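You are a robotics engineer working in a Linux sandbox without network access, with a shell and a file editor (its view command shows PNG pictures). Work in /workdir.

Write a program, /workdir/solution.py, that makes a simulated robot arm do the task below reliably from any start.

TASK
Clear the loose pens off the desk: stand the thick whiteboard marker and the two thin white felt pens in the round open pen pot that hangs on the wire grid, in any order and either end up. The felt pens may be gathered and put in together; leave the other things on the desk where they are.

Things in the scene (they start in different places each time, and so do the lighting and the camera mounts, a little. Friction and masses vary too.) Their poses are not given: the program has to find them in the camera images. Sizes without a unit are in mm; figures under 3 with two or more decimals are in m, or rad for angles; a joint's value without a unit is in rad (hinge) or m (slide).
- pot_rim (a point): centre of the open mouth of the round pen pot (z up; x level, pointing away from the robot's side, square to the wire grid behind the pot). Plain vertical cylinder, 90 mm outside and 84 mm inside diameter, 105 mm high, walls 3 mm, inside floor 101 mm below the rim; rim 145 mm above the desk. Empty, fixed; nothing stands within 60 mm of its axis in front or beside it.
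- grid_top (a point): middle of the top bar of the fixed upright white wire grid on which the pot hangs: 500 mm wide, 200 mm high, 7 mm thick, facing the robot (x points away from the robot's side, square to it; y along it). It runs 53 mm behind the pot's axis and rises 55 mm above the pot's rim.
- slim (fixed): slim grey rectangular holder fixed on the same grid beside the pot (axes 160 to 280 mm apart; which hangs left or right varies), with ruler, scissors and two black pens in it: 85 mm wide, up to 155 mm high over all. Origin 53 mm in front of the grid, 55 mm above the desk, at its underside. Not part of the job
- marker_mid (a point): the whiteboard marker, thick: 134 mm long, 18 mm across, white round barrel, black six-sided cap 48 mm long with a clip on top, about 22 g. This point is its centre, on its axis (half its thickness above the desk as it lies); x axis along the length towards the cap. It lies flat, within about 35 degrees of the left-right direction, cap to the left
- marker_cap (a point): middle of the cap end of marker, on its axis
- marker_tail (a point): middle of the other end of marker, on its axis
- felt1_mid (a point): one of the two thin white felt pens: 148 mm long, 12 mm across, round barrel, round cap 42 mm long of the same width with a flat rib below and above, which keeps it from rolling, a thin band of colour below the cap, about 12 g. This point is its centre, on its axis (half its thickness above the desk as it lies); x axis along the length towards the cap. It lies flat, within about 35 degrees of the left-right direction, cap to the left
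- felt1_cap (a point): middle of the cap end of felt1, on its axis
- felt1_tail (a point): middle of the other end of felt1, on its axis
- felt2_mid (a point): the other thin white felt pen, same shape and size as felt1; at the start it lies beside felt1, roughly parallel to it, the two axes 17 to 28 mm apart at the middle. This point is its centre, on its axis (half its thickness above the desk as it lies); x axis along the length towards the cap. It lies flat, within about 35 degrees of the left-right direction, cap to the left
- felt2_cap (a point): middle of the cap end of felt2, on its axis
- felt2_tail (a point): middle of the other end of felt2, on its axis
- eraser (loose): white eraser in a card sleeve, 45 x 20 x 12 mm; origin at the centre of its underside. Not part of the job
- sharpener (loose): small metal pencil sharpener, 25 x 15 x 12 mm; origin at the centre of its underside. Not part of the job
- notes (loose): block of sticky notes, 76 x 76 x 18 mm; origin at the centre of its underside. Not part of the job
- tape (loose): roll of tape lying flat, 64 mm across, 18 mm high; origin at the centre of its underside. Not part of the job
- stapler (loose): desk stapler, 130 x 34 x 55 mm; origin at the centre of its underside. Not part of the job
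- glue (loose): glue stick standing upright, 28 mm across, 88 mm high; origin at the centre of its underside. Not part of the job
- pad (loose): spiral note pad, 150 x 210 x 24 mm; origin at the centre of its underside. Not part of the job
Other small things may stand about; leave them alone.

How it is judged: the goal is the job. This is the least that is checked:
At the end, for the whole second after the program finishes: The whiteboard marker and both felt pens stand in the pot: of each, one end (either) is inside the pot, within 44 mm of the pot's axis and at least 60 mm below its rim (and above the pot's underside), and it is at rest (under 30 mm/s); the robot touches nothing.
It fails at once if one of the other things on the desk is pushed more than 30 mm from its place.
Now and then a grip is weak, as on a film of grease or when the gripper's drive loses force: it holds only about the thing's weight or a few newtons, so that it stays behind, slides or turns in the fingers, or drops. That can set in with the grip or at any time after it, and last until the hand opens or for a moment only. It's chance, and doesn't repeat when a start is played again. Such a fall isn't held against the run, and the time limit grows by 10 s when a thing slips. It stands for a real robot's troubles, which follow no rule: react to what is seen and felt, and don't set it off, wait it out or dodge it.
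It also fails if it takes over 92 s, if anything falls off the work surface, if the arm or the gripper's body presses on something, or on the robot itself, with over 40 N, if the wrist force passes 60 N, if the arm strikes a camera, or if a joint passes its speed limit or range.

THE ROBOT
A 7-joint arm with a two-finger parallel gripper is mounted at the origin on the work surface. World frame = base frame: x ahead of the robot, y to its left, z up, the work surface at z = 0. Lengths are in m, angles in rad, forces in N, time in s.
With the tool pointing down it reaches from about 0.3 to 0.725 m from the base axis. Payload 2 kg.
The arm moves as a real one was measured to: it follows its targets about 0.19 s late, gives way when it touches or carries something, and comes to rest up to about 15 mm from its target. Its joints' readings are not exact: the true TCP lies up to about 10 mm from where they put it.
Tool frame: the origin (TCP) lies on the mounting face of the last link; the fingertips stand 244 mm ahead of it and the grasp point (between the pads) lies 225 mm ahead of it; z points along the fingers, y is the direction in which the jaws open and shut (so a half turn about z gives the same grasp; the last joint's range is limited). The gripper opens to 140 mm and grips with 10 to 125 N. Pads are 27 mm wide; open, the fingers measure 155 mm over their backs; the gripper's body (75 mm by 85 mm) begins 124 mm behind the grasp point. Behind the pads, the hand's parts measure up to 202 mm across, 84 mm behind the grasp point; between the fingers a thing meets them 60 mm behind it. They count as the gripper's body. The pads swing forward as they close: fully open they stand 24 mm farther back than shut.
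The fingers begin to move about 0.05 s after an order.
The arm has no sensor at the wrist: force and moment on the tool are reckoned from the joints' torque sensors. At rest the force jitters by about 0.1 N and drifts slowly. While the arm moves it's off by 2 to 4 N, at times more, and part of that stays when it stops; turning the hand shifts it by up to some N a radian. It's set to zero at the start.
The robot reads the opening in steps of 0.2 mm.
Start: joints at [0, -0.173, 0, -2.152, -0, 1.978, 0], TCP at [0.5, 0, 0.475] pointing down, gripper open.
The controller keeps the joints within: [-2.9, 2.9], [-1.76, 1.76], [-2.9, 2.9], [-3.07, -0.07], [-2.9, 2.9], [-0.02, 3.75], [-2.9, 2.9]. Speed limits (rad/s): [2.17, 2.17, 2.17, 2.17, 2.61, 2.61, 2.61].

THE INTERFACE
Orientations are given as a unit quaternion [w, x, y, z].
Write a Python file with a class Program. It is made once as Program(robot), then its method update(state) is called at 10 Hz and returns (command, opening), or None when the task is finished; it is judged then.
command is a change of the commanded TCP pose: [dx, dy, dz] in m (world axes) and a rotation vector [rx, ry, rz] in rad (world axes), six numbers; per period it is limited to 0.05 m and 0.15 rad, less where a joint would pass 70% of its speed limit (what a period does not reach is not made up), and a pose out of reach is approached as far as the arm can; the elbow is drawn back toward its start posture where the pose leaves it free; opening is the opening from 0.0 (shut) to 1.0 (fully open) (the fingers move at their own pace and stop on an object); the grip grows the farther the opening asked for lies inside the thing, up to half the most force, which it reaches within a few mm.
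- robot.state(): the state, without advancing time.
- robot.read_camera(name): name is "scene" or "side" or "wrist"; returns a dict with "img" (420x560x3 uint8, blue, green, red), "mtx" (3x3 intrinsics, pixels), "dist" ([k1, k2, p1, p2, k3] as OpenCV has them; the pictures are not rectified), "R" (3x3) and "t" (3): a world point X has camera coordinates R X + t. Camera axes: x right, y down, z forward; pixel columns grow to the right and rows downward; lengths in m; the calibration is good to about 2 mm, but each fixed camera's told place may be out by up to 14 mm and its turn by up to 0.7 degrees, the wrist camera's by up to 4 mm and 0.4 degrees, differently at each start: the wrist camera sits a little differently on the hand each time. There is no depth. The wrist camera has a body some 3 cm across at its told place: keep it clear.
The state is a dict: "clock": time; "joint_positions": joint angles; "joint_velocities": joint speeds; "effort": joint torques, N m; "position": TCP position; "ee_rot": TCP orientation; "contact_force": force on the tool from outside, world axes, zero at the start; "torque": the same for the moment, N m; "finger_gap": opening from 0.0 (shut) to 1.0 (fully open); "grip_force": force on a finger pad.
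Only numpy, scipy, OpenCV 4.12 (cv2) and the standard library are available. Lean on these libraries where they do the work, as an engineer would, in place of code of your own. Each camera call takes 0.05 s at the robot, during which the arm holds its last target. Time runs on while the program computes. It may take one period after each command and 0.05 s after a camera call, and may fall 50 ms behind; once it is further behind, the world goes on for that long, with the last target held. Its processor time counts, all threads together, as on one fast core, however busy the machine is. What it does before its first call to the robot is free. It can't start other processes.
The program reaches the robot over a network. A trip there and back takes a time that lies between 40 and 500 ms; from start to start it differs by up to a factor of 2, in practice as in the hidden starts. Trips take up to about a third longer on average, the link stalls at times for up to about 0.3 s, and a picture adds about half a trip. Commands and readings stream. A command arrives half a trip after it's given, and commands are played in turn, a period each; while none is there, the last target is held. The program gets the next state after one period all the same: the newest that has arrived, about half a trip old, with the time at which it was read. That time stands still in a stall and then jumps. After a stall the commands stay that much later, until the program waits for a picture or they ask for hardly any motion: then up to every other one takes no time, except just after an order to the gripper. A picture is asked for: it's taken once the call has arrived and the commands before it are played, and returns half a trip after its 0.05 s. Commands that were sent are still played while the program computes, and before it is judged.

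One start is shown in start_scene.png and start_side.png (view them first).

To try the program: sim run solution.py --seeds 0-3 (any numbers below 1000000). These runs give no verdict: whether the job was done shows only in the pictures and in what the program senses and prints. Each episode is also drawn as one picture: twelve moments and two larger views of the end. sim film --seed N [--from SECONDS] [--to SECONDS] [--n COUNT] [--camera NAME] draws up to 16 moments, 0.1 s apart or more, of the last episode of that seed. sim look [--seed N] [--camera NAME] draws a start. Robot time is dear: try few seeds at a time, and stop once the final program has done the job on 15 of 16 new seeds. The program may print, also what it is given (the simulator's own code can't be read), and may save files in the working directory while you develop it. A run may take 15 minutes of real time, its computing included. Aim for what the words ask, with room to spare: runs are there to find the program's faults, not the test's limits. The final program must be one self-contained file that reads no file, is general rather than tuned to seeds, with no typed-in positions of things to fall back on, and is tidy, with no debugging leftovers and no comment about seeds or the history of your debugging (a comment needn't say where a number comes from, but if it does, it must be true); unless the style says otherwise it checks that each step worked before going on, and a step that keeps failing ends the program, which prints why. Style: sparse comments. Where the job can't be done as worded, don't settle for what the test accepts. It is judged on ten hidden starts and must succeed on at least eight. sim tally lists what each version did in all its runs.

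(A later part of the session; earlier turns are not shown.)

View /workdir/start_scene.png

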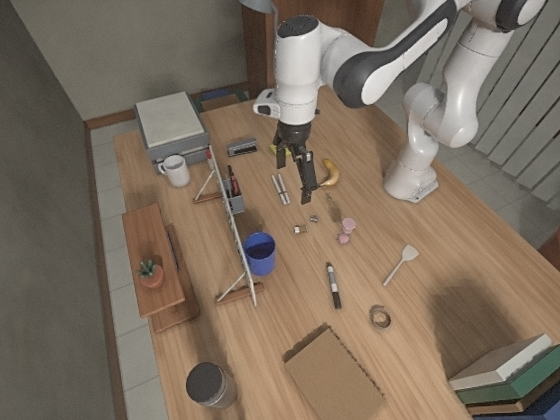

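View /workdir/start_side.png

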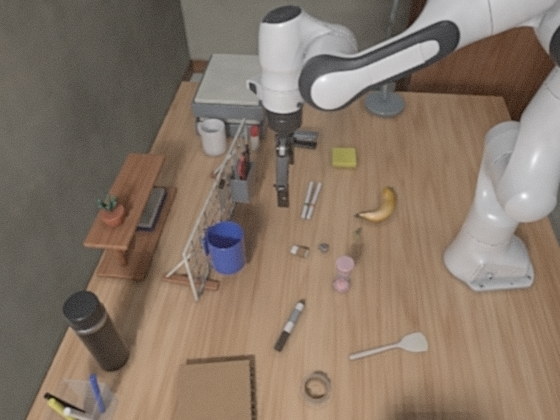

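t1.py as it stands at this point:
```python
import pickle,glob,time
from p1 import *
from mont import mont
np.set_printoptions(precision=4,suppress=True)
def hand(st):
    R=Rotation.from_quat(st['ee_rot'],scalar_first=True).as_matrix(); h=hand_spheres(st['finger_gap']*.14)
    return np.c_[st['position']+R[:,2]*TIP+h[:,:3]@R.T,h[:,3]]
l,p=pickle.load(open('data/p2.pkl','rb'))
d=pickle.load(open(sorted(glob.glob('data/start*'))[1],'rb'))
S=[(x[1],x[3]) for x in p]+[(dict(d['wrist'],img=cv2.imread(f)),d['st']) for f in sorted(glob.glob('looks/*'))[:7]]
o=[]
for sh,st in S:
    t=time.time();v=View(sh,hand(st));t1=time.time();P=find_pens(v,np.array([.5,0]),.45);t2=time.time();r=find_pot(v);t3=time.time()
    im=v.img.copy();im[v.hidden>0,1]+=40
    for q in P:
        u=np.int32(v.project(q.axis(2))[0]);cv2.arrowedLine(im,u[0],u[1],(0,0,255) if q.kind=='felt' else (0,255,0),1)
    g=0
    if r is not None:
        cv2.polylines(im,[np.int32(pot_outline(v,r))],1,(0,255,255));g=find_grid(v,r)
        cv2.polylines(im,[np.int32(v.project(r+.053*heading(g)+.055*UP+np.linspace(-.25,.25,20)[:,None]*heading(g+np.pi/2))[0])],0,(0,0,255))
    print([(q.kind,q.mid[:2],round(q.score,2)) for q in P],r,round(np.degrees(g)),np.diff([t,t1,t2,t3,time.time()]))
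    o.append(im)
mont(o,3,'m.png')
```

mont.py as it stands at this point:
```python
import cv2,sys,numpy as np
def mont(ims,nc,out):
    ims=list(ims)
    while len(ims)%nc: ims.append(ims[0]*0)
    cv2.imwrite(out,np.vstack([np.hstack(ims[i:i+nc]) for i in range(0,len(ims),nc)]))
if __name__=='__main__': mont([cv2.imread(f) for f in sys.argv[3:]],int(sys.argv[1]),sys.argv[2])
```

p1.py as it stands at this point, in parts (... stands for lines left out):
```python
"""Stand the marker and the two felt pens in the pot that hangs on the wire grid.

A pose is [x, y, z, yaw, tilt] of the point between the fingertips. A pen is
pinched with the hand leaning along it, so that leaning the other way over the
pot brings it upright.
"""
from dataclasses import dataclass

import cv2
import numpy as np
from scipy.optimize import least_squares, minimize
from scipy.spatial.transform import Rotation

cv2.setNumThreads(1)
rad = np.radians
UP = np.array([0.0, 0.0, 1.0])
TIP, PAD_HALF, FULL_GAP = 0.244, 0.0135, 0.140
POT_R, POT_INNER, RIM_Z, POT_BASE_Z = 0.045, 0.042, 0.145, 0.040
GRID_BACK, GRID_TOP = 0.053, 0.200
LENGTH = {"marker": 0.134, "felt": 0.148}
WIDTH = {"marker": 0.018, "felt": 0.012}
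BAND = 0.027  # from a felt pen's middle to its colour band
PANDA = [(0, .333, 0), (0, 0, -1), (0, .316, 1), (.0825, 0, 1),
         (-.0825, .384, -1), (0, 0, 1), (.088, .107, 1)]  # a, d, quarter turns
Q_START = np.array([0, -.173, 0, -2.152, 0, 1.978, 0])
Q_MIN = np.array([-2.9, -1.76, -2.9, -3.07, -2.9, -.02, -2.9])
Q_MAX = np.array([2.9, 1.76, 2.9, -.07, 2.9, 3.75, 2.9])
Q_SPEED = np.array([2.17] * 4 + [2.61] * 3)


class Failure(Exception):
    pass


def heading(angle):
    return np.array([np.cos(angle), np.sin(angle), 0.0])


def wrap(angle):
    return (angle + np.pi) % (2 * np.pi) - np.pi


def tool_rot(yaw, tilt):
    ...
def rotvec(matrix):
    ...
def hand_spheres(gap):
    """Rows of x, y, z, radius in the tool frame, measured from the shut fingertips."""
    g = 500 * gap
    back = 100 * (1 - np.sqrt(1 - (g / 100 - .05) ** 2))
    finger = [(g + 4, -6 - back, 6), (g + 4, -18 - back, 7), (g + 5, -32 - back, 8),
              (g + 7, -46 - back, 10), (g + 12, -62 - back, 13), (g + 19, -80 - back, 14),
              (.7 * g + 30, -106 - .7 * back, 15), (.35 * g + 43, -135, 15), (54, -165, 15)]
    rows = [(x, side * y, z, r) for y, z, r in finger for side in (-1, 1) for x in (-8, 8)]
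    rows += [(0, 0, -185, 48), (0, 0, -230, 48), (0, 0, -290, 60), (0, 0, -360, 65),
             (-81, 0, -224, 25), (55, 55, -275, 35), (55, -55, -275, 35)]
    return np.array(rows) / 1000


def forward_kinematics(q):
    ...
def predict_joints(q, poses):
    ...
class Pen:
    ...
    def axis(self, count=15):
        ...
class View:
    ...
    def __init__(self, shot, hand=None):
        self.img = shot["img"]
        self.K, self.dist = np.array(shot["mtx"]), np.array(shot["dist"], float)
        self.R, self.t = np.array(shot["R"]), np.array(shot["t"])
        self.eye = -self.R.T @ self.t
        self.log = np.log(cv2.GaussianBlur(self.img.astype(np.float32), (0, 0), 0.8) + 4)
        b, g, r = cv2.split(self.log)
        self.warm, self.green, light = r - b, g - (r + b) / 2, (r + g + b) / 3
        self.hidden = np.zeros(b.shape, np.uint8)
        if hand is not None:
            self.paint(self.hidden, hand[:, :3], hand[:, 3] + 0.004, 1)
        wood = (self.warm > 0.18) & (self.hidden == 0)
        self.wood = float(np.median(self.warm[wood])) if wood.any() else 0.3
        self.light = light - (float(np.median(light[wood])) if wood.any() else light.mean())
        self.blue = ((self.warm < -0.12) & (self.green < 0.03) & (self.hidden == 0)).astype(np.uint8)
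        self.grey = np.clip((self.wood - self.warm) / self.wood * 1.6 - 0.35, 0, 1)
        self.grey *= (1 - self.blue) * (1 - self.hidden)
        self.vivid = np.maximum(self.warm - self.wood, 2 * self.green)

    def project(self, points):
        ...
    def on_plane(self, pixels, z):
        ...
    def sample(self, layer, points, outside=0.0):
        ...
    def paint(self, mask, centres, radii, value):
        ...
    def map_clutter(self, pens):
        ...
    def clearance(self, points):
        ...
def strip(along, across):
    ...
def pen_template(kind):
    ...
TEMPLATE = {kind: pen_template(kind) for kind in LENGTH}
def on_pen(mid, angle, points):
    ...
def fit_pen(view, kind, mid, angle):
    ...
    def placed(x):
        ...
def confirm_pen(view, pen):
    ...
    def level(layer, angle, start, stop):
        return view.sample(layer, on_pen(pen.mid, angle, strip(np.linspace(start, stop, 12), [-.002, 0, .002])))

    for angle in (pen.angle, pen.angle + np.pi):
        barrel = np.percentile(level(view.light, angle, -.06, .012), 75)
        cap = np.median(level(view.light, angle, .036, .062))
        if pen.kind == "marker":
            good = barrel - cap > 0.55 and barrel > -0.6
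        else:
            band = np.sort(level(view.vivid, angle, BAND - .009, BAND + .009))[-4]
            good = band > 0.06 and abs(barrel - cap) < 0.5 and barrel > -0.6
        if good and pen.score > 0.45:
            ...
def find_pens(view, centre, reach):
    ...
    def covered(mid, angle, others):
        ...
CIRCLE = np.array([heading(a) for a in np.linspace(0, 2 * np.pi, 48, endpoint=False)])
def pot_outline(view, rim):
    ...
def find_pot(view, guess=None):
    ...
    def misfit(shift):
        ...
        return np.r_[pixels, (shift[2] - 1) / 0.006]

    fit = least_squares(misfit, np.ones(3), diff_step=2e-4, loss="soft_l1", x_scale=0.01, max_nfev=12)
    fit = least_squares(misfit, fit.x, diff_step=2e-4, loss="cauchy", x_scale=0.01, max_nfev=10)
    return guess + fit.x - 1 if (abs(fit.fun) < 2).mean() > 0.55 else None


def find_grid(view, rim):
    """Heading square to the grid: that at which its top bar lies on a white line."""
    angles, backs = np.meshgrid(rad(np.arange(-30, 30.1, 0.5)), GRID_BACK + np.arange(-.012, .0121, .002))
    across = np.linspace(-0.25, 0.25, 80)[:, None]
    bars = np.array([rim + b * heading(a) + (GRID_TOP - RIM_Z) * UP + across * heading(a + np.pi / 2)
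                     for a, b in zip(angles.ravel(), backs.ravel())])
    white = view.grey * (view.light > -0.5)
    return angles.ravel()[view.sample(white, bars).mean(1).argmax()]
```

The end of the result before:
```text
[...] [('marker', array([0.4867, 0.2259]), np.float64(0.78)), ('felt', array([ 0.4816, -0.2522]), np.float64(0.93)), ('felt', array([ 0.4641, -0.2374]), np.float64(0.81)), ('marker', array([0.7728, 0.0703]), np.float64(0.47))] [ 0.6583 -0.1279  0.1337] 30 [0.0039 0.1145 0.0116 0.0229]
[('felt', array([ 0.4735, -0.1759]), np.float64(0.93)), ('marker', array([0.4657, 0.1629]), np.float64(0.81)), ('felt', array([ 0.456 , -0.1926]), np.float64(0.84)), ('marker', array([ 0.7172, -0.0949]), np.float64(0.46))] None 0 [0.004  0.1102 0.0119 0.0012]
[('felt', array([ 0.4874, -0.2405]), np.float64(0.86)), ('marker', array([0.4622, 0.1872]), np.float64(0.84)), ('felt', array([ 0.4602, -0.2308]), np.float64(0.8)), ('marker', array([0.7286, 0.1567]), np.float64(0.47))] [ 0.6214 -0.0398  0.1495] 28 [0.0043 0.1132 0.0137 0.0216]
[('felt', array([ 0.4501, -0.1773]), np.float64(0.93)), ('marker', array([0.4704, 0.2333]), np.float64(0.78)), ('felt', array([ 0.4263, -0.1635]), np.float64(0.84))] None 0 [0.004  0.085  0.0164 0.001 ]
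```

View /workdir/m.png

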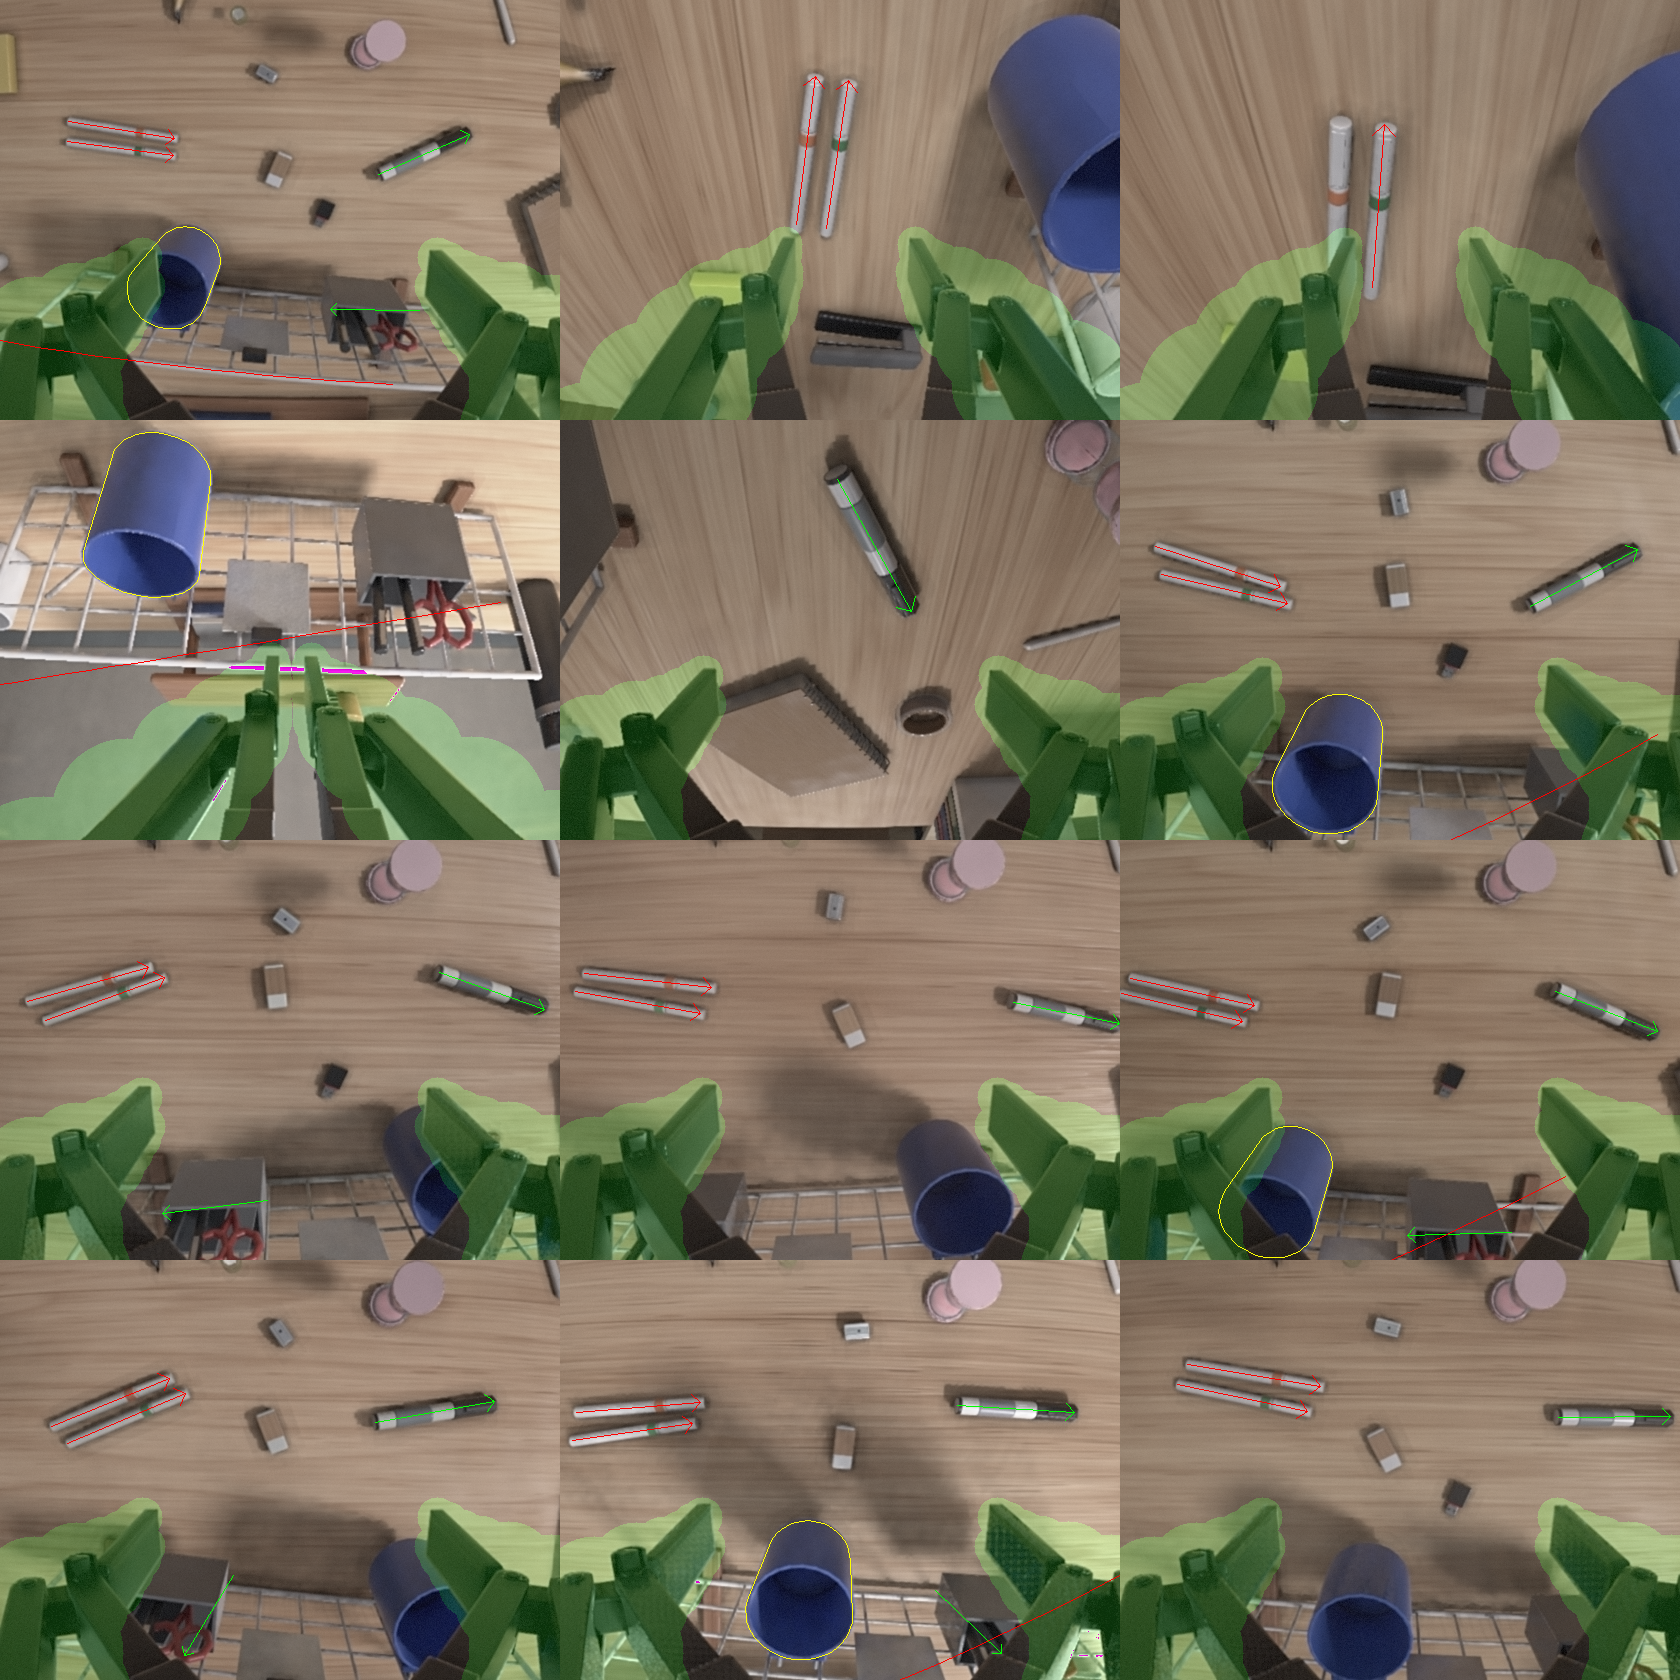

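```bash
cd /workdir; python3 - <<'E'
s=open('p1.py').read()
s=s.replace("(.7 * g + 30, -106 - .7 * back, 15), (.35 * g + 43, -135, 15), (54, -165, 15)]",
"(.7 * g + 30, -106 - .7 * back, 15), (.35 * g + 43, -135, 15), (54, -165, 15),\n              (.6 * g + 10, -112 - .6 * back, 12), (.3 * g + 12, -140, 12)]")
s=s.replace("self.blue = ((self.warm < -0.12) & (self.green < 0.03) & (self.hidden == 0)).astype(np.uint8)",
"self.blue = np.uint8((self.warm < -0.03) & (self.warm + 3 * self.green < -0.1) & (self.green < 0.01)\n                             & (self.hidden == 0))")
s=s.replace("pen.score > 0.45","pen.score > 0.56")
s=s[:s.index('def find_grid')]+'''def find_grid(view, rim):
    """Heading square to the grid: that at which its level wires lie on thin white lines."""
    wires = view.grey - cv2.blur(view.grey, (15, 15))
    across = np.linspace(-0.3, 0.3, 100)[:, None]
    heights = np.linspace(0.003, GRID_TOP - 0.003, 5)[:, None, None] * UP
    backs = GRID_BACK + np.linspace(-0.012, 0.012, 13)[:, None, None, None]

    def score(angle):
        points = rim * [1, 1, 0] + backs * heading(angle) + heights + across * heading(angle + np.pi / 2)
        return view.sample(wires, points).mean((1, 2)).max()

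    return max(rad(np.arange(-30, 30.1, 0.75)), key=score)
'''
open('p1.py','w').write(s)
E
python3 t1.py | sed 's/np.float64//g;s/array//g'
cat > p2.py <<'E'


def pot_contents(view, rim):
    """Mask of whatever stands in the pot, and the area (m^2) of the mouth that it covers."""
    ring, depth = view.project(rim + (POT_INNER - 0.003) * CIRCLE)
    mouth = cv2.fillConvexPoly(np.zeros_like(view.blue), np.int32(ring.round()), 1)
    mask = np.uint8((view.warm > -0.25) & (mouth > 0) & (view.hidden == 0))
    mask = cv2.morphologyEx(mask, cv2.MORPH_OPEN, np.ones((3, 3), np.uint8))
    return mask, mask.sum() * (depth.mean() / view.K[0, 0]) ** 2


@dataclass
class Hold:
    """Pens in the hand. Their lower end lies `length` from the fingertips, at `angle` from the
    fingers' direction, counted towards the camera."""
    kind: str
    count: int
    angle: float
    length: float

    def direction(self):
        return np.array([-np.sin(self.angle), 0.0, np.cos(self.angle)])

    def sideways(self):
        return (np.arange(self.count) - (self.count - 1) / 2) * WIDTH[self.kind]


@dataclass
class Grasp:
    pens: list
    yaw: float
    tilt: float
    shift: float  # of the fingertips from the pens' middle, away from the end that goes in first
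    margin: float

    def pose(self, height=0.0):
        lead = np.sign(self.tilt) * heading(self.yaw)
        tips = np.mean([p.mid for p in self.pens], axis=0) - self.shift * lead
        return np.r_[tips[:2], PAD_HALF * np.sin(abs(self.tilt)) + height, self.yaw, self.tilt]

    def gap(self):
        across = [p.mid @ heading(self.yaw + np.pi / 2) for p in self.pens]
        return np.ptp(across) + WIDTH[self.pens[0].kind] + 2 * self.margin

    def hold(self):
        kind = self.pens[0].kind
        return Hold(kind, len(self.pens), -np.sign(self.tilt) * (np.pi / 2 - abs(self.tilt)),
                    LENGTH[kind] / 2 + self.shift)


def common_axis(pens, near):
    """Mean direction of the pens, taken the way round that is nearest to `near`."""
    return near + np.mean([wrap(2 * (p.angle - near)) / 2 for p in pens])


def side_by_side(a, b):
    axis = common_axis([a, b], a.angle)
    apart = b.mid - a.mid
    return (a.kind == b.kind and abs(axis - a.angle) < rad(10) and abs(apart @ heading(axis)) < 0.035
            and 0.009 < abs(apart @ heading(axis + np.pi / 2)) < 0.045)


def arc(start, goal, count):
    """Poses from start to goal that travel at the higher of their two heights, eased at both ends."""
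    corner = (start if start[2] < goal[2] else goal).copy()
    corner[2] = max(start[2], goal[2])
    u = ease(count)
    return (1 - u) ** 3 * start + 3 * u * (1 - u) * corner + u ** 3 * goal


def line(start, goal, count):
    return start + ease(count) * (goal - start)


def ease(count):
    u = np.linspace(0, 1, count + 1)[1:, None]
    return u * u * (3 - 2 * u)


def timed(shape, start, goal, speed):
    """Samples of a path, one a period, at a pace that keeps near `speed` and below the turn limit."""
    dense = np.vstack([start, shape(start, goal, 100)])
    steps = np.diff(dense, axis=0)
    cost = np.maximum(np.linalg.norm(steps[:, :3], axis=1) / speed, np.linalg.norm(steps[:, 3:], axis=1) / 1.3)
    clock = np.r_[0, np.cumsum(cost + 1e-9)]
    ramp = np.ones(max(1, int(np.ceil(clock[-1] / PERIOD))))
    pace = np.convolve(ramp, np.hanning(7)[1:-1] if speed > 0.2 else [1, 1, 1])
    ticks = np.cumsum(pace) / pace.sum() * clock[-1]
    return np.column_stack([np.interp(ticks, clock, column) for column in dense.T])


def within_limits(joints):
    return (joints > Q_MIN + 0.12).all() and (joints < Q_MAX - 0.12).all()


def strain(joints):
    """Largest share of a joint's speed limit along a path sampled once a period."""
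    return (abs(np.diff(joints, axis=0)) / Q_SPEED).max() / PERIOD


class Arm:
    """Motion primitives, as generators that yield one command a period."""

    def __init__(self, robot, state):
        self.robot, self.state = robot, state
        self.pose = np.array([0.5, 0.0, 0.475 - TIP, 0.0, 0.0])
        self.rot = tool_rot(0.0, 0.0)
        self.tcp = self.pose[:3] + TIP * UP
        self.trim = np.zeros(6)
        self.opening = FULL_GAP
        self.lag = 4
        self.past = [self.pose] * 12

    @property
    def gap(self):
        return self.state["finger_gap"] * FULL_GAP

    @property
    def force(self):
        return np.array(self.state["contact_force"])

    def measured(self):
        rot = Rotation.from_quat(self.state["ee_rot"], scalar_first=True).as_matrix()
        return self.state["position"] + TIP * rot[:, 2], rot

    def picture(self, name="wrist"):
        shot = self.robot.read_camera(name)
        self.state = self.robot.state()
        if name != "wrist":
            return View(shot)
        tips, rot = self.measured()
        hand = hand_spheres(self.gap)
        return View(shot, np.c_[tips + hand[:, :3] @ rot.T, hand[:, 3]])

    def step(self, pose, servo=False):
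        """With servo, the arm's standing error is trimmed out across the direction of travel."""
        if servo:
            due = self.past[-self.lag]
            tips, rot = self.measured()
            error, travel = due[:3] - tips, pose[:3] - self.past[-self.lag - 2][:3]
            if np.linalg.norm(travel) > 0.002:
                error -= travel * (travel @ error) / (travel @ travel)
            turn = rotvec(tool_rot(*due[3:]) @ rot.T)
            self.trim += np.r_[np.clip(error, -0.01, 0.01), 0.5 * np.clip(turn, -0.03, 0.03)] * 0.8 / self.lag
            self.trim = np.clip(self.trim, -TRIM_LIMIT, TRIM_LIMIT)
        rot = cv2.Rodrigues(self.trim[3:])[0] @ tool_rot(*pose[3:])
        tcp = pose[:3] + self.trim[:3] - TIP * rot[:, 2]
        command = np.r_[tcp - self.tcp, rotvec(rot @ self.rot.T)]
        command /= max(1, np.linalg.norm(command[:3]) / 0.049, np.linalg.norm(command[3:]) / 0.148)
        self.tcp, self.rot = self.tcp + command[:3], cv2.Rodrigues(command[3:])[0] @ self.rot
        self.pose, self.past = pose, self.past[1:] + [pose]
        yield command, self.opening / FULL_GAP

    def wait(self, periods, servo=False):
        """Hold for so many fresh readings."""
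        while periods > 0:
            clock = self.state["clock"]
            yield from self.step(self.pose, servo)
            periods -= self.state["clock"] > clock

    def settle(self):
        yield from self.wait(self.lag - 1)
        for _ in range(10):
            if np.abs(self.state["joint_velocities"]).max() < 0.05:
                break
            yield from self.wait(1)

    def align(self, tolerance):
        """Trim until the fingertips are where they were sent."""
        for _ in range(12):
            if np.linalg.norm(self.measured()[0] - self.pose[:3]) < tolerance:
                break
            yield from self.wait(1, servo=True)

    def plan(self, goal, speed, shape):
        path = timed(shape, self.pose, goal, speed)
        load = strain(predict_joints(self.state["joint_positions"], np.vstack([self.pose, path]))[1:]) / 0.6
        if load > 1:
            knots = np.vstack([self.pose, path])
            ticks = np.linspace(0, len(path), int(len(path) * min(load, 3)) + 2)[1:]
            path = np.column_stack([np.interp(ticks, np.arange(len(knots)), column) for column in knots.T])
        return path

    def move(self, goal, speed=0.4, shape=line, servo=False, stop=lambda: False):
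        """Returns False if `stop` cut the move short. A hard knock backs the arm off and raises."""
        done, rest = [self.pose], self.force
        for pose in self.plan(np.array(goal, float), speed, shape):
            if speed > 0.2:
                self.trim *= 0.85
            yield from self.step(pose, servo)
            done.append(pose)
            if np.linalg.norm(self.force) > max(22, np.linalg.norm(rest) + 8):
                for back in done[:-self.lag - 4:-1]:
                    yield from self.step(back)
                raise Retry("the hand met something")
            if stop():
                return False
        return True

    def touch_down(self):
        """Lower the fingertips until the desk pushes back, and leave them resting on it."""
        forces = [self.force[2]]
        while self.pose[2] > -0.035:
            yield from self.step(self.pose - [0, 0, 0.011 / max(self.lag, 4), 0, 0], servo=True)
            forces.append(self.force[2])
            base = np.median(forces[:self.lag])
            if min(forces[-2:]) > base + 4.5 and self.measured()[0][2] < 0.03 or forces[-1] > 14:
                yield from self.step(self.pose + [0, 0, 0.009, 0, 0])
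                return
        raise Retry("the fingers did not find the desk")

    def work_fingers(self, gap, pace):
        while abs(gap - self.opening) > 1e-6:
            self.opening += np.clip(gap - self.opening, -pace * PERIOD, pace * PERIOD)
            yield from self.step(self.pose)


class Program:
    def __init__(self, robot):
        self.robot = robot
        self.arm = self.script = None
        self.views = []  # with the allowance for each one's calibration
        self.loose = []
        self.missing = {"marker": 1, "felt": 2}
        self.rim = self.grid = self.inside = None
        self.filled = 0.0

    def update(self, state):
        if self.arm is None:
            self.arm = Arm(self.robot, state)
            self.script = self.run()
        self.arm.state = state
        return next(self.script, None)

    def report(self, text):
        print(f"{self.arm.state['clock']:5.1f} s: {text}")

    def run(self):
        try:
            yield from self.map_scene()
            while self.loose:
                yield from self.transfer()
            yield from self.survey(SURVEY)
        except (Failure, Retry) as why:
            self.report(f"giving up: {why}")

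    def map_scene(self):
        arm = self.arm
        start = arm.state["clock"]
        for name in ("scene", "side", "wrist"):
            view = arm.picture(name)
            view.map_clutter([])
            self.views.append((view, 0.003 if name == "wrist" else 0.012))
        trip = ((arm.state["clock"] - start) / 3 - 0.05) / 1.5
        arm.lag = int(np.clip(round((trip + 0.25) / PERIOD), 4, 9))
        view = yield from self.survey(SURVEY)
        self.rim = find_pot(view)
        if self.rim is None:
            raise Failure("cannot find the pot")
        self.grid = find_grid(view, self.rim)
        self.report(f"pot {self.rim} grid {np.degrees(self.grid)} trip {trip} {self.loose}")

    def survey(self, pose):
        arm = self.arm
        arm.opening = FULL_GAP
        yield from arm.move(pose, shape=arc)
        yield from arm.settle()
        view = arm.picture()
        self.loose = find_pens(view, view.on_plane([[280, 170]], 0)[0], 0.45)
        view.map_clutter(self.loose)
        self.views.append((view, 0.003))
        return view

    def clearance(self, poses, gap, others=()):
        """Least distance from the hand, at any of the poses, to the things on the desk."""
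        hand = hand_spheres(gap)
        points = np.array([p[:3] + hand[:, :3] @ tool_rot(*p[3:]).T for p in poses])
        z, offset = points[..., 2], points - self.rim
        back, along = offset @ heading(self.grid), offset @ heading(self.grid + np.pi / 2)

        def outside(*excess):
            return np.linalg.norm(np.maximum(excess, 0), axis=0)

        pot = outside(np.hypot(back, along) - POT_R, z - RIM_Z, POT_BASE_Z - z)
        grid = outside(abs(back - GRID_BACK) - 0.004, z - GRID_TOP, abs(along) - 0.42)
        holder = outside(abs(back) - 0.045, z - 0.215, abs(abs(along) - 0.22) - 0.105)
        seen = np.max([view.clearance(points) - slack for view, slack in self.views], axis=0)
        free = np.minimum.reduce([pot, grid, np.maximum(seen, np.minimum(holder, outside(z - 0.11)))])
        for pen in others:
            reach = np.linalg.norm(points[..., None, :] - pen.axis(25), axis=-1).min(-1)
            free = np.minimum(free, reach)
        return (free - hand[:, 3]).min()

    def choose_grasp(self, pens):
        others = [p for p in self.loose if all(p is not q for q in pens)]
        axis = common_axis(pens, pens[0].angle)
        options = []
        for yaw, tilt, shift, margin in product((wrap(axis), wrap(axis + np.pi)), (-35, -22, 35, 22, -48, 48),
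                                                (0.005, 0.025, 0.045, -0.012), (0.017, 0.009)):
            grasp = Grasp(pens, yaw, rad(tilt), shift, margin)
            cost = (abs(abs(tilt) - 35) / 6 + 2 * (tilt > 0) + 80 * abs(shift - 0.005) + 2 * (margin < 0.01)
                    + 0.2 * abs(wrap(yaw - self.arm.pose[3])))
            options.append((cost, grasp))
        best = (np.inf, None)
        for cost, grasp in sorted(options, key=lambda o: o[0]):
            if cost >= best[0]:
                break
            room = self.clearance([grasp.pose(h) for h in (0, 0.025, 0.055, HOVER)], grasp.gap(), others)
            cost += 500 * max(0, 0.012 - room) + 60 * max(0, 0.025 - room)
            if room > -0.008 and cost < best[0] and self.reachable(grasp):
                best = (cost, grasp)
                self.room = room
        return best[1]

    def reachable(self, grasp):
        path = arc(SURVEY, grasp.pose(), 14)
        joints = predict_joints(Q_START, np.vstack([SURVEY, path]))
        tcp, rot, _ = forward_kinematics(joints[-1])
        return within_limits(joints) and np.linalg.norm(tcp + TIP * rot[:, 2] - path[-1, :3]) < 0.003

    def transfer(self):
        pens = sorted(self.loose, key=lambda p: p.kind != "marker")
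        pens = pens[:2] if len(pens) > 1 and side_by_side(*pens[:2]) else pens[:1]
        grasp = self.choose_grasp(pens)
        self.report(f"grasp {grasp.pose()} {grasp.shift} {grasp.gap()} room {self.room}")
        self.loose = [p for p in self.loose if all(p is not q for q in pens)]
        hold = yield from self.pick(grasp)
        yield from self.put_in(hold)
        yield from self.inspect_pot()

    def pick(self, grasp):
        arm = self.arm
        arm.opening = max(grasp.gap(), 0.07)
        yield from arm.move(grasp.pose(HOVER), shape=arc)
        yield from arm.settle()
        view = arm.picture()
        seen = [p for p in find_pens(view, grasp.pose(), 0.13) if p.kind == grasp.pens[0].kind]
        seen.sort(key=lambda p: np.linalg.norm(p.mid - grasp.pose()[:3]))
        if len(seen) < len(grasp.pens):
            raise Retry("the pen is not where it was seen")
        before = grasp.pose()
        grasp.pens = seen[:len(grasp.pens)]
        grasp.yaw = common_axis(grasp.pens, grasp.yaw)
        self.report(f"corr {grasp.pose()-before}")
        arm.opening = grasp.gap()
        yield from arm.move(grasp.pose(HOVER - 0.02), 0.1)
        yield from arm.move(grasp.pose(0.03), 0.07, servo=True)
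        yield from arm.align(0.005)
        yield from arm.touch_down()
        self.report(f"down {arm.measured()[0]-grasp.pose()[:3]} F {arm.force}")
        hold = grasp.hold()
        width = hold.count * WIDTH[hold.kind]
        yield from arm.work_fingers(width - 0.008, 0.07)
        arm.opening = 0.0
        yield from arm.wait(arm.lag - 1)
        self.report(f"shut {arm.measured()[0]-grasp.pose()[:3]} F {arm.force} gap {arm.gap} {arm.state['grip_force']}")
        yield from arm.move(grasp.pose(0.06), 0.15)
        arm.picture()
        return hold

    def over_pot(self, hold, side, offset=np.zeros(3)):
        """Pose at which the held pens stand deep in the pot, the hand coming from one side."""
        slant = np.sign(hold.angle) * np.clip(abs(hold.angle) - rad(8), 0, rad(56))
        yaw = np.arctan2(self.rim[1], self.rim[0]) / 2 + self.grid / 2 + side * rad(52)
        if slant < 0:
            yaw -= side * np.pi
        down = tool_rot(yaw, slant) @ hold.direction()
        above = max(0.016, -hold.length * down[2] - 0.085)
        tips = self.rim + offset + down * (above + 0.035) / down[2] - 0.035 * UP
        return np.r_[tips, yaw, slant]

    def free_spot(self, hold, side):
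        """Pose in the pot that keeps the held pens clear of its wall and of those already in it."""
        if self.inside is None:
            return self.over_pot(hold, side)
        view, rim, mask = self.inside
        view.free = cv2.distanceTransform(1 - mask, cv2.DIST_L2, 3)
        pose = self.over_pot(hold, side)
        rot = tool_rot(*pose[3:])
        shaft = np.array([pose[:3] - self.rim + a * rot @ hold.direction() + b * rot[:, 1]
                          for a in np.linspace(0.25, 1, 6) * hold.length for b in hold.sideways()])
        offsets = np.vstack([r * CIRCLE[::2] for r in np.arange(0, 0.025, 0.004)])
        points = offsets[:, None] + shaft
        wall = POT_INNER - np.linalg.norm(points[..., :2], axis=-1).max(1)
        pens = view.clearance(rim + points)
        score = np.minimum(wall - 0.006, (pens.min(1) + pens.mean(1)) / 2) + 0.1 * wall
        score[wall < WIDTH[hold.kind] / 2 + 0.009] = -1
        self.report(f"offset {offsets[score.argmax()]} {score.max()}")
        return self.over_pot(hold, side, offsets[score.argmax()])

    def put_in(self, hold):
        arm = self.arm

        def raised(pose):
            return np.r_[pose[:2], CARRY_Z, pose[3:]]

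        side = min((-1, 1), key=lambda s: abs(self.over_pot(hold, s)[3] - arm.pose[3]))
        yield from arm.move(raised(self.over_pot(hold, side)), 0.3, arc)
        yield from arm.settle()
        view = arm.picture()
        rim = find_pot(view, self.rim)
        self.report(f"rim {rim} gap {arm.gap} {arm.state['grip_force']}")
        if rim is not None:
            self.rim = rim
        goal = self.free_spot(hold, side)
        entry = goal + [0, 0, RIM_Z + 0.035 + hold.length - goal[2], 0, 0]
        yield from arm.move(entry, 0.1)
        yield from arm.wait(arm.lag - 1)
        yield from arm.align(0.004)
        yield from arm.move(goal, 0.08, servo=True)
        yield from arm.settle()
        self.report(f"in {arm.measured()[0]-goal[:3]} F {arm.force} gap {arm.gap}")
        arm.picture()
        arm.opening = arm.gap
        yield from arm.work_fingers(arm.gap + 0.018, 0.06)
        yield from arm.wait(3)
        yield from arm.move(goal + [0, 0, 0.08, 0, 0], 0.2)

    def inspect_pot(self):
        arm = self.arm
        arm.opening = FULL_GAP
        yield from arm.move(np.r_[self.rim[:2] - [0.01, 0], 0.27, 0.0, rad(-4)], shape=arc)
        yield from arm.settle()
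        view = arm.picture()
        rim = find_pot(view, self.rim)
        rim = self.rim if rim is None else rim
        mask, area = pot_contents(view, rim)
        self.inside = view, rim, mask
        self.report(f"inspect {rim} area {area*1e6}")
E
python3 - <<'E'
s=open('/workdir/p1.py').read()
s=s.replace("from dataclasses import dataclass\n","from dataclasses import dataclass\nfrom itertools import product\n")
s=s.replace("PANDA =","""PERIOD = 0.1
SURVEY = np.array([0.54, 0.0, 0.35, 0.0, 0.0])
HOVER, CARRY_Z = 0.09, 0.295
TRIM_LIMIT = np.array([0.025] * 3 + [0.06] * 3)

PANDA =""",1)
s=s.replace("class Failure(Exception):\n    pass\n",'class Failure(Exception):\n    """The job cannot be finished."""\n\n\nclass Retry(Exception):\n    """This attempt failed; look again and start over."""\n')
open('/workdir/solution.py','w').write(s+open('/workdir/p2.py').read())
E
cat > hooks.py <<'E'

import pickle as _p, time as _t
np.set_printoptions(precision=4,suppress=True,linewidth=170)
_P=Program
class _R:
    def __init__(s,r): s.r=r; s.pics=[]
    def state(s): return s.r.state()
    def read_camera(s,n):
        x=s.r.read_camera(n); s.pics.append((n,x,s.r.state())); return x
class Program(_P):
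    def __init__(s,robot): s.rr=_R(robot); _P.__init__(s,s.rr); s.log=[]
    def update(s,st):
        try: c=_P.update(s,st)
        except Exception:
            import traceback; print(traceback.format_exc()); c=None
        s.log.append((st,s.arm.pose.copy(),s.arm.opening,s.arm.trim.copy()))
        if c is None or (st['clock']>91 and not hasattr(s,'sv')):
            s.sv=1
            f='data/run_%d.pkl'%(_t.time_ns()//10**7); _p.dump((s.log,s.rr.pics),open('/workdir/'+f,'wb')); print(f)
        return c
E
cat > dev.sh <<'E'
cat solution.py hooks.py $2 > dev.py; sim run dev.py --seeds $1
E
cat > show.py <<'E'
import pickle,sys,cv2,glob
from mont import mont
f=sys.argv[1] if len(sys.argv)>1 else sorted(glob.glob('data/run*'))[-1]
l,p=pickle.load(open(f,'rb'))
o=[]
for i,(n,x,st) in enumerate(p):
    if n=='wrist' and i>2:
        im=x['img'].copy();cv2.putText(im,'%d t%.1f'%(i,st['clock']),(5,20),0,.7,(0,255,255),2);o.append(im)
mont(o,4 if len(o)>9 else 3,'m.png')
E
sh dev.sh 2; python3 show.py
```

```text
[('felt', ([ 0.4782, -0.2222]), (0.87)), ('marker', ([0.4861, 0.1875]), (0.76)), ('felt', ([ 0.453 , -0.2185]), (0.82))] [ 0.6208 -0.1292  0.1471] -6 [0.0181 0.1296 0.0157 0.0297]
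[('felt', ([ 0.4822, -0.2213]), (0.85)), ('felt', ([ 0.4567, -0.2182]), (0.79))] [ 0.6191 -0.1267  0.1549] 4 [0.01   0.1035 0.0144 0.0306]
[('felt', ([ 0.4809, -0.2192]), (0.86))] [ 0.6371 -0.1441  0.1165] -28 [0.0048 0.0741 0.0113 0.0309]
[] [ 0.6167 -0.1159  0.1514] -15 [0.005  0.1285 0.0139 0.0323]
[('marker', ([0.4732, 0.1985]), (0.8))] None 0 [0.0063 0.0719 0.0002 0.0012]
[('felt', ([ 0.4839, -0.2015]), (0.91)), ('marker', ([0.4717, 0.196 ]), (0.81)), ('felt', ([ 0.4589, -0.2061]), (0.83))] [ 0.6376 -0.0681  0.1478] -4 [0.005  0.1174 0.0107 0.0312]
[('marker', ([0.4638, 0.2304]), (0.82)), ('felt', ([ 0.4739, -0.2009]), (0.86)), ('felt', ([ 0.4574, -0.2192]), (0.75))] [0.6274 0.1551 0.1433] 3 [0.0045 0.1134 0.0089 0.03  ]
[('felt', ([ 0.4765, -0.2318]), (0.86)), ('marker', ([0.488 , 0.2504]), (0.79)), ('felt', ([ 0.4524, -0.2184]), (0.77))] None 0 [0.0052 0.0857 0.0111 0.0011]
[('marker', ([0.4867, 0.2259]), (0.78)), ('felt', ([ 0.4816, -0.2522]), (0.93)), ('felt', ([ 0.4641, -0.2374]), (0.81))] [ 0.6515 -0.1254  0.1457] -6 [0.005  0.1116 0.0071 0.0315]
[('felt', ([ 0.4735, -0.1759]), (0.93)), ('marker', ([0.4656, 0.1629]), (0.81)), ('felt', ([ 0.456 , -0.1926]), (0.84))] [0.6742 0.1526 0.0818] -10 [0.0042 0.0814 0.0084 0.0302]
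[('felt', ([ 0.4876, -0.2404]), (0.86)), ('felt', ([ 0.4602, -0.2308]), (0.8)), ('marker', ([0.4622, 0.1874]), (0.74))] [ 0.6182 -0.0396  0.1545] -5 [0.0048 0.1023 0.0138 0.0317]
[('felt', ([ 0.4501, -0.1772]), (0.93)), ('marker', ([0.4704, 0.2333]), (0.78)), ('felt', ([ 0.4263, -0.1635]), (0.84))] [ 0.6498 -0.0401  0.1461] -4 [0.0044 0.0742 0.0101 0.0311]
seed 2: ran (44.41 s, 0.47 s of it while the program computed)
  peaks (forces smoothed over 0.04 s; joint_speed as a share of its limit): {'wrist_N': 12.71, 'joint_speed': 0.57}
  printed:
      2.1 s: pot [ 0.6161 -0.1268  0.1605] grid -6.000000000000001 trip 0.0888888888888889 [Pen(kind='felt', mid=array([ 0.4774, -0.2217,  0.006 ]), angle=np.float64(1.426537886923013), score=np.float64(0.8854356950226551)), Pen(kind='marker', mid=array([0.4861, 0.1877, 0.009 ]), angle=np.float64(1.9886152649957216), score=np.float64(0.7633339543198374)), Pen(kind='felt', mid=array([ 0.4524, -0.2178,  0.006 ]), angle=np.float64(1.3974071535378716), score=np.float64(0.8260979950777602))]
      2.1 s: grasp [0.4881 0.1831 0.0051 1.9886 0.384 ] 0.005 0.052000000000000005 room 0.010336349850184771
      5.5 s: corr [-0.0157  0.008   0.      0.0724  0.    ]
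      8.6 s: down [0.0001 0.0001 0.0013] F [-1.8272 -0.8692  7.4528]
      9.5 s: shut [0.0016 0.0013 0.0037] F [-2.3639 -0.7339  4.7135] gap 0.01362 63.278681148704266
     13.2 s: rim None gap 0.01362 61.59932479262352
     16.4 s: in [-0.0003 -0.0001  0.0007] F [-0.5731  2.4639 -2.4508] gap 0.01362
     21.2 s: inspect [ 0.6161 -0.1268  0.1605] area 330.74235710681126
     21.2 s: grasp [ 0.4657 -0.2148  0.0051  1.412  -0.384 ] 0.005 0.07132785939131737 room 0.027230156630303815
     23.7 s: corr [0.0001 0.0078 0.     0.009  0.    ]
     27.0 s: down [-0.0003 -0.0015  0.0009] F [-4.0566  0.9071  7.3689]
     28.1 s: shut [ 0.007  -0.0025  0.0051] F [-0.5948  2.6036  6.9837] gap 0.019067999999999995 63.092045951707405
     32.8 s: rim [ 0.6011 -0.1302  0.1587] gap 0.019067999999999995 61.047906428575516
     32.8 s: offset [ 0.0085 -0.0085  0.    ] 0.018892753479487302
     36.0 s: in [-0.0004  0.0003  0.0011] F [-0.1426  0.5567  0.8658] gap 0.019067999999999995
     41.3 s: inspect [ 0.6011 -0.1302  0.1587] area 1904.1874492033728
    data/run_179921794322.pkl
seed 2 drawn, picture: /workdir/pics/film_4_2.png
1 run
```

View /workdir/m.png

View /workdir/pics/film_4_2.png

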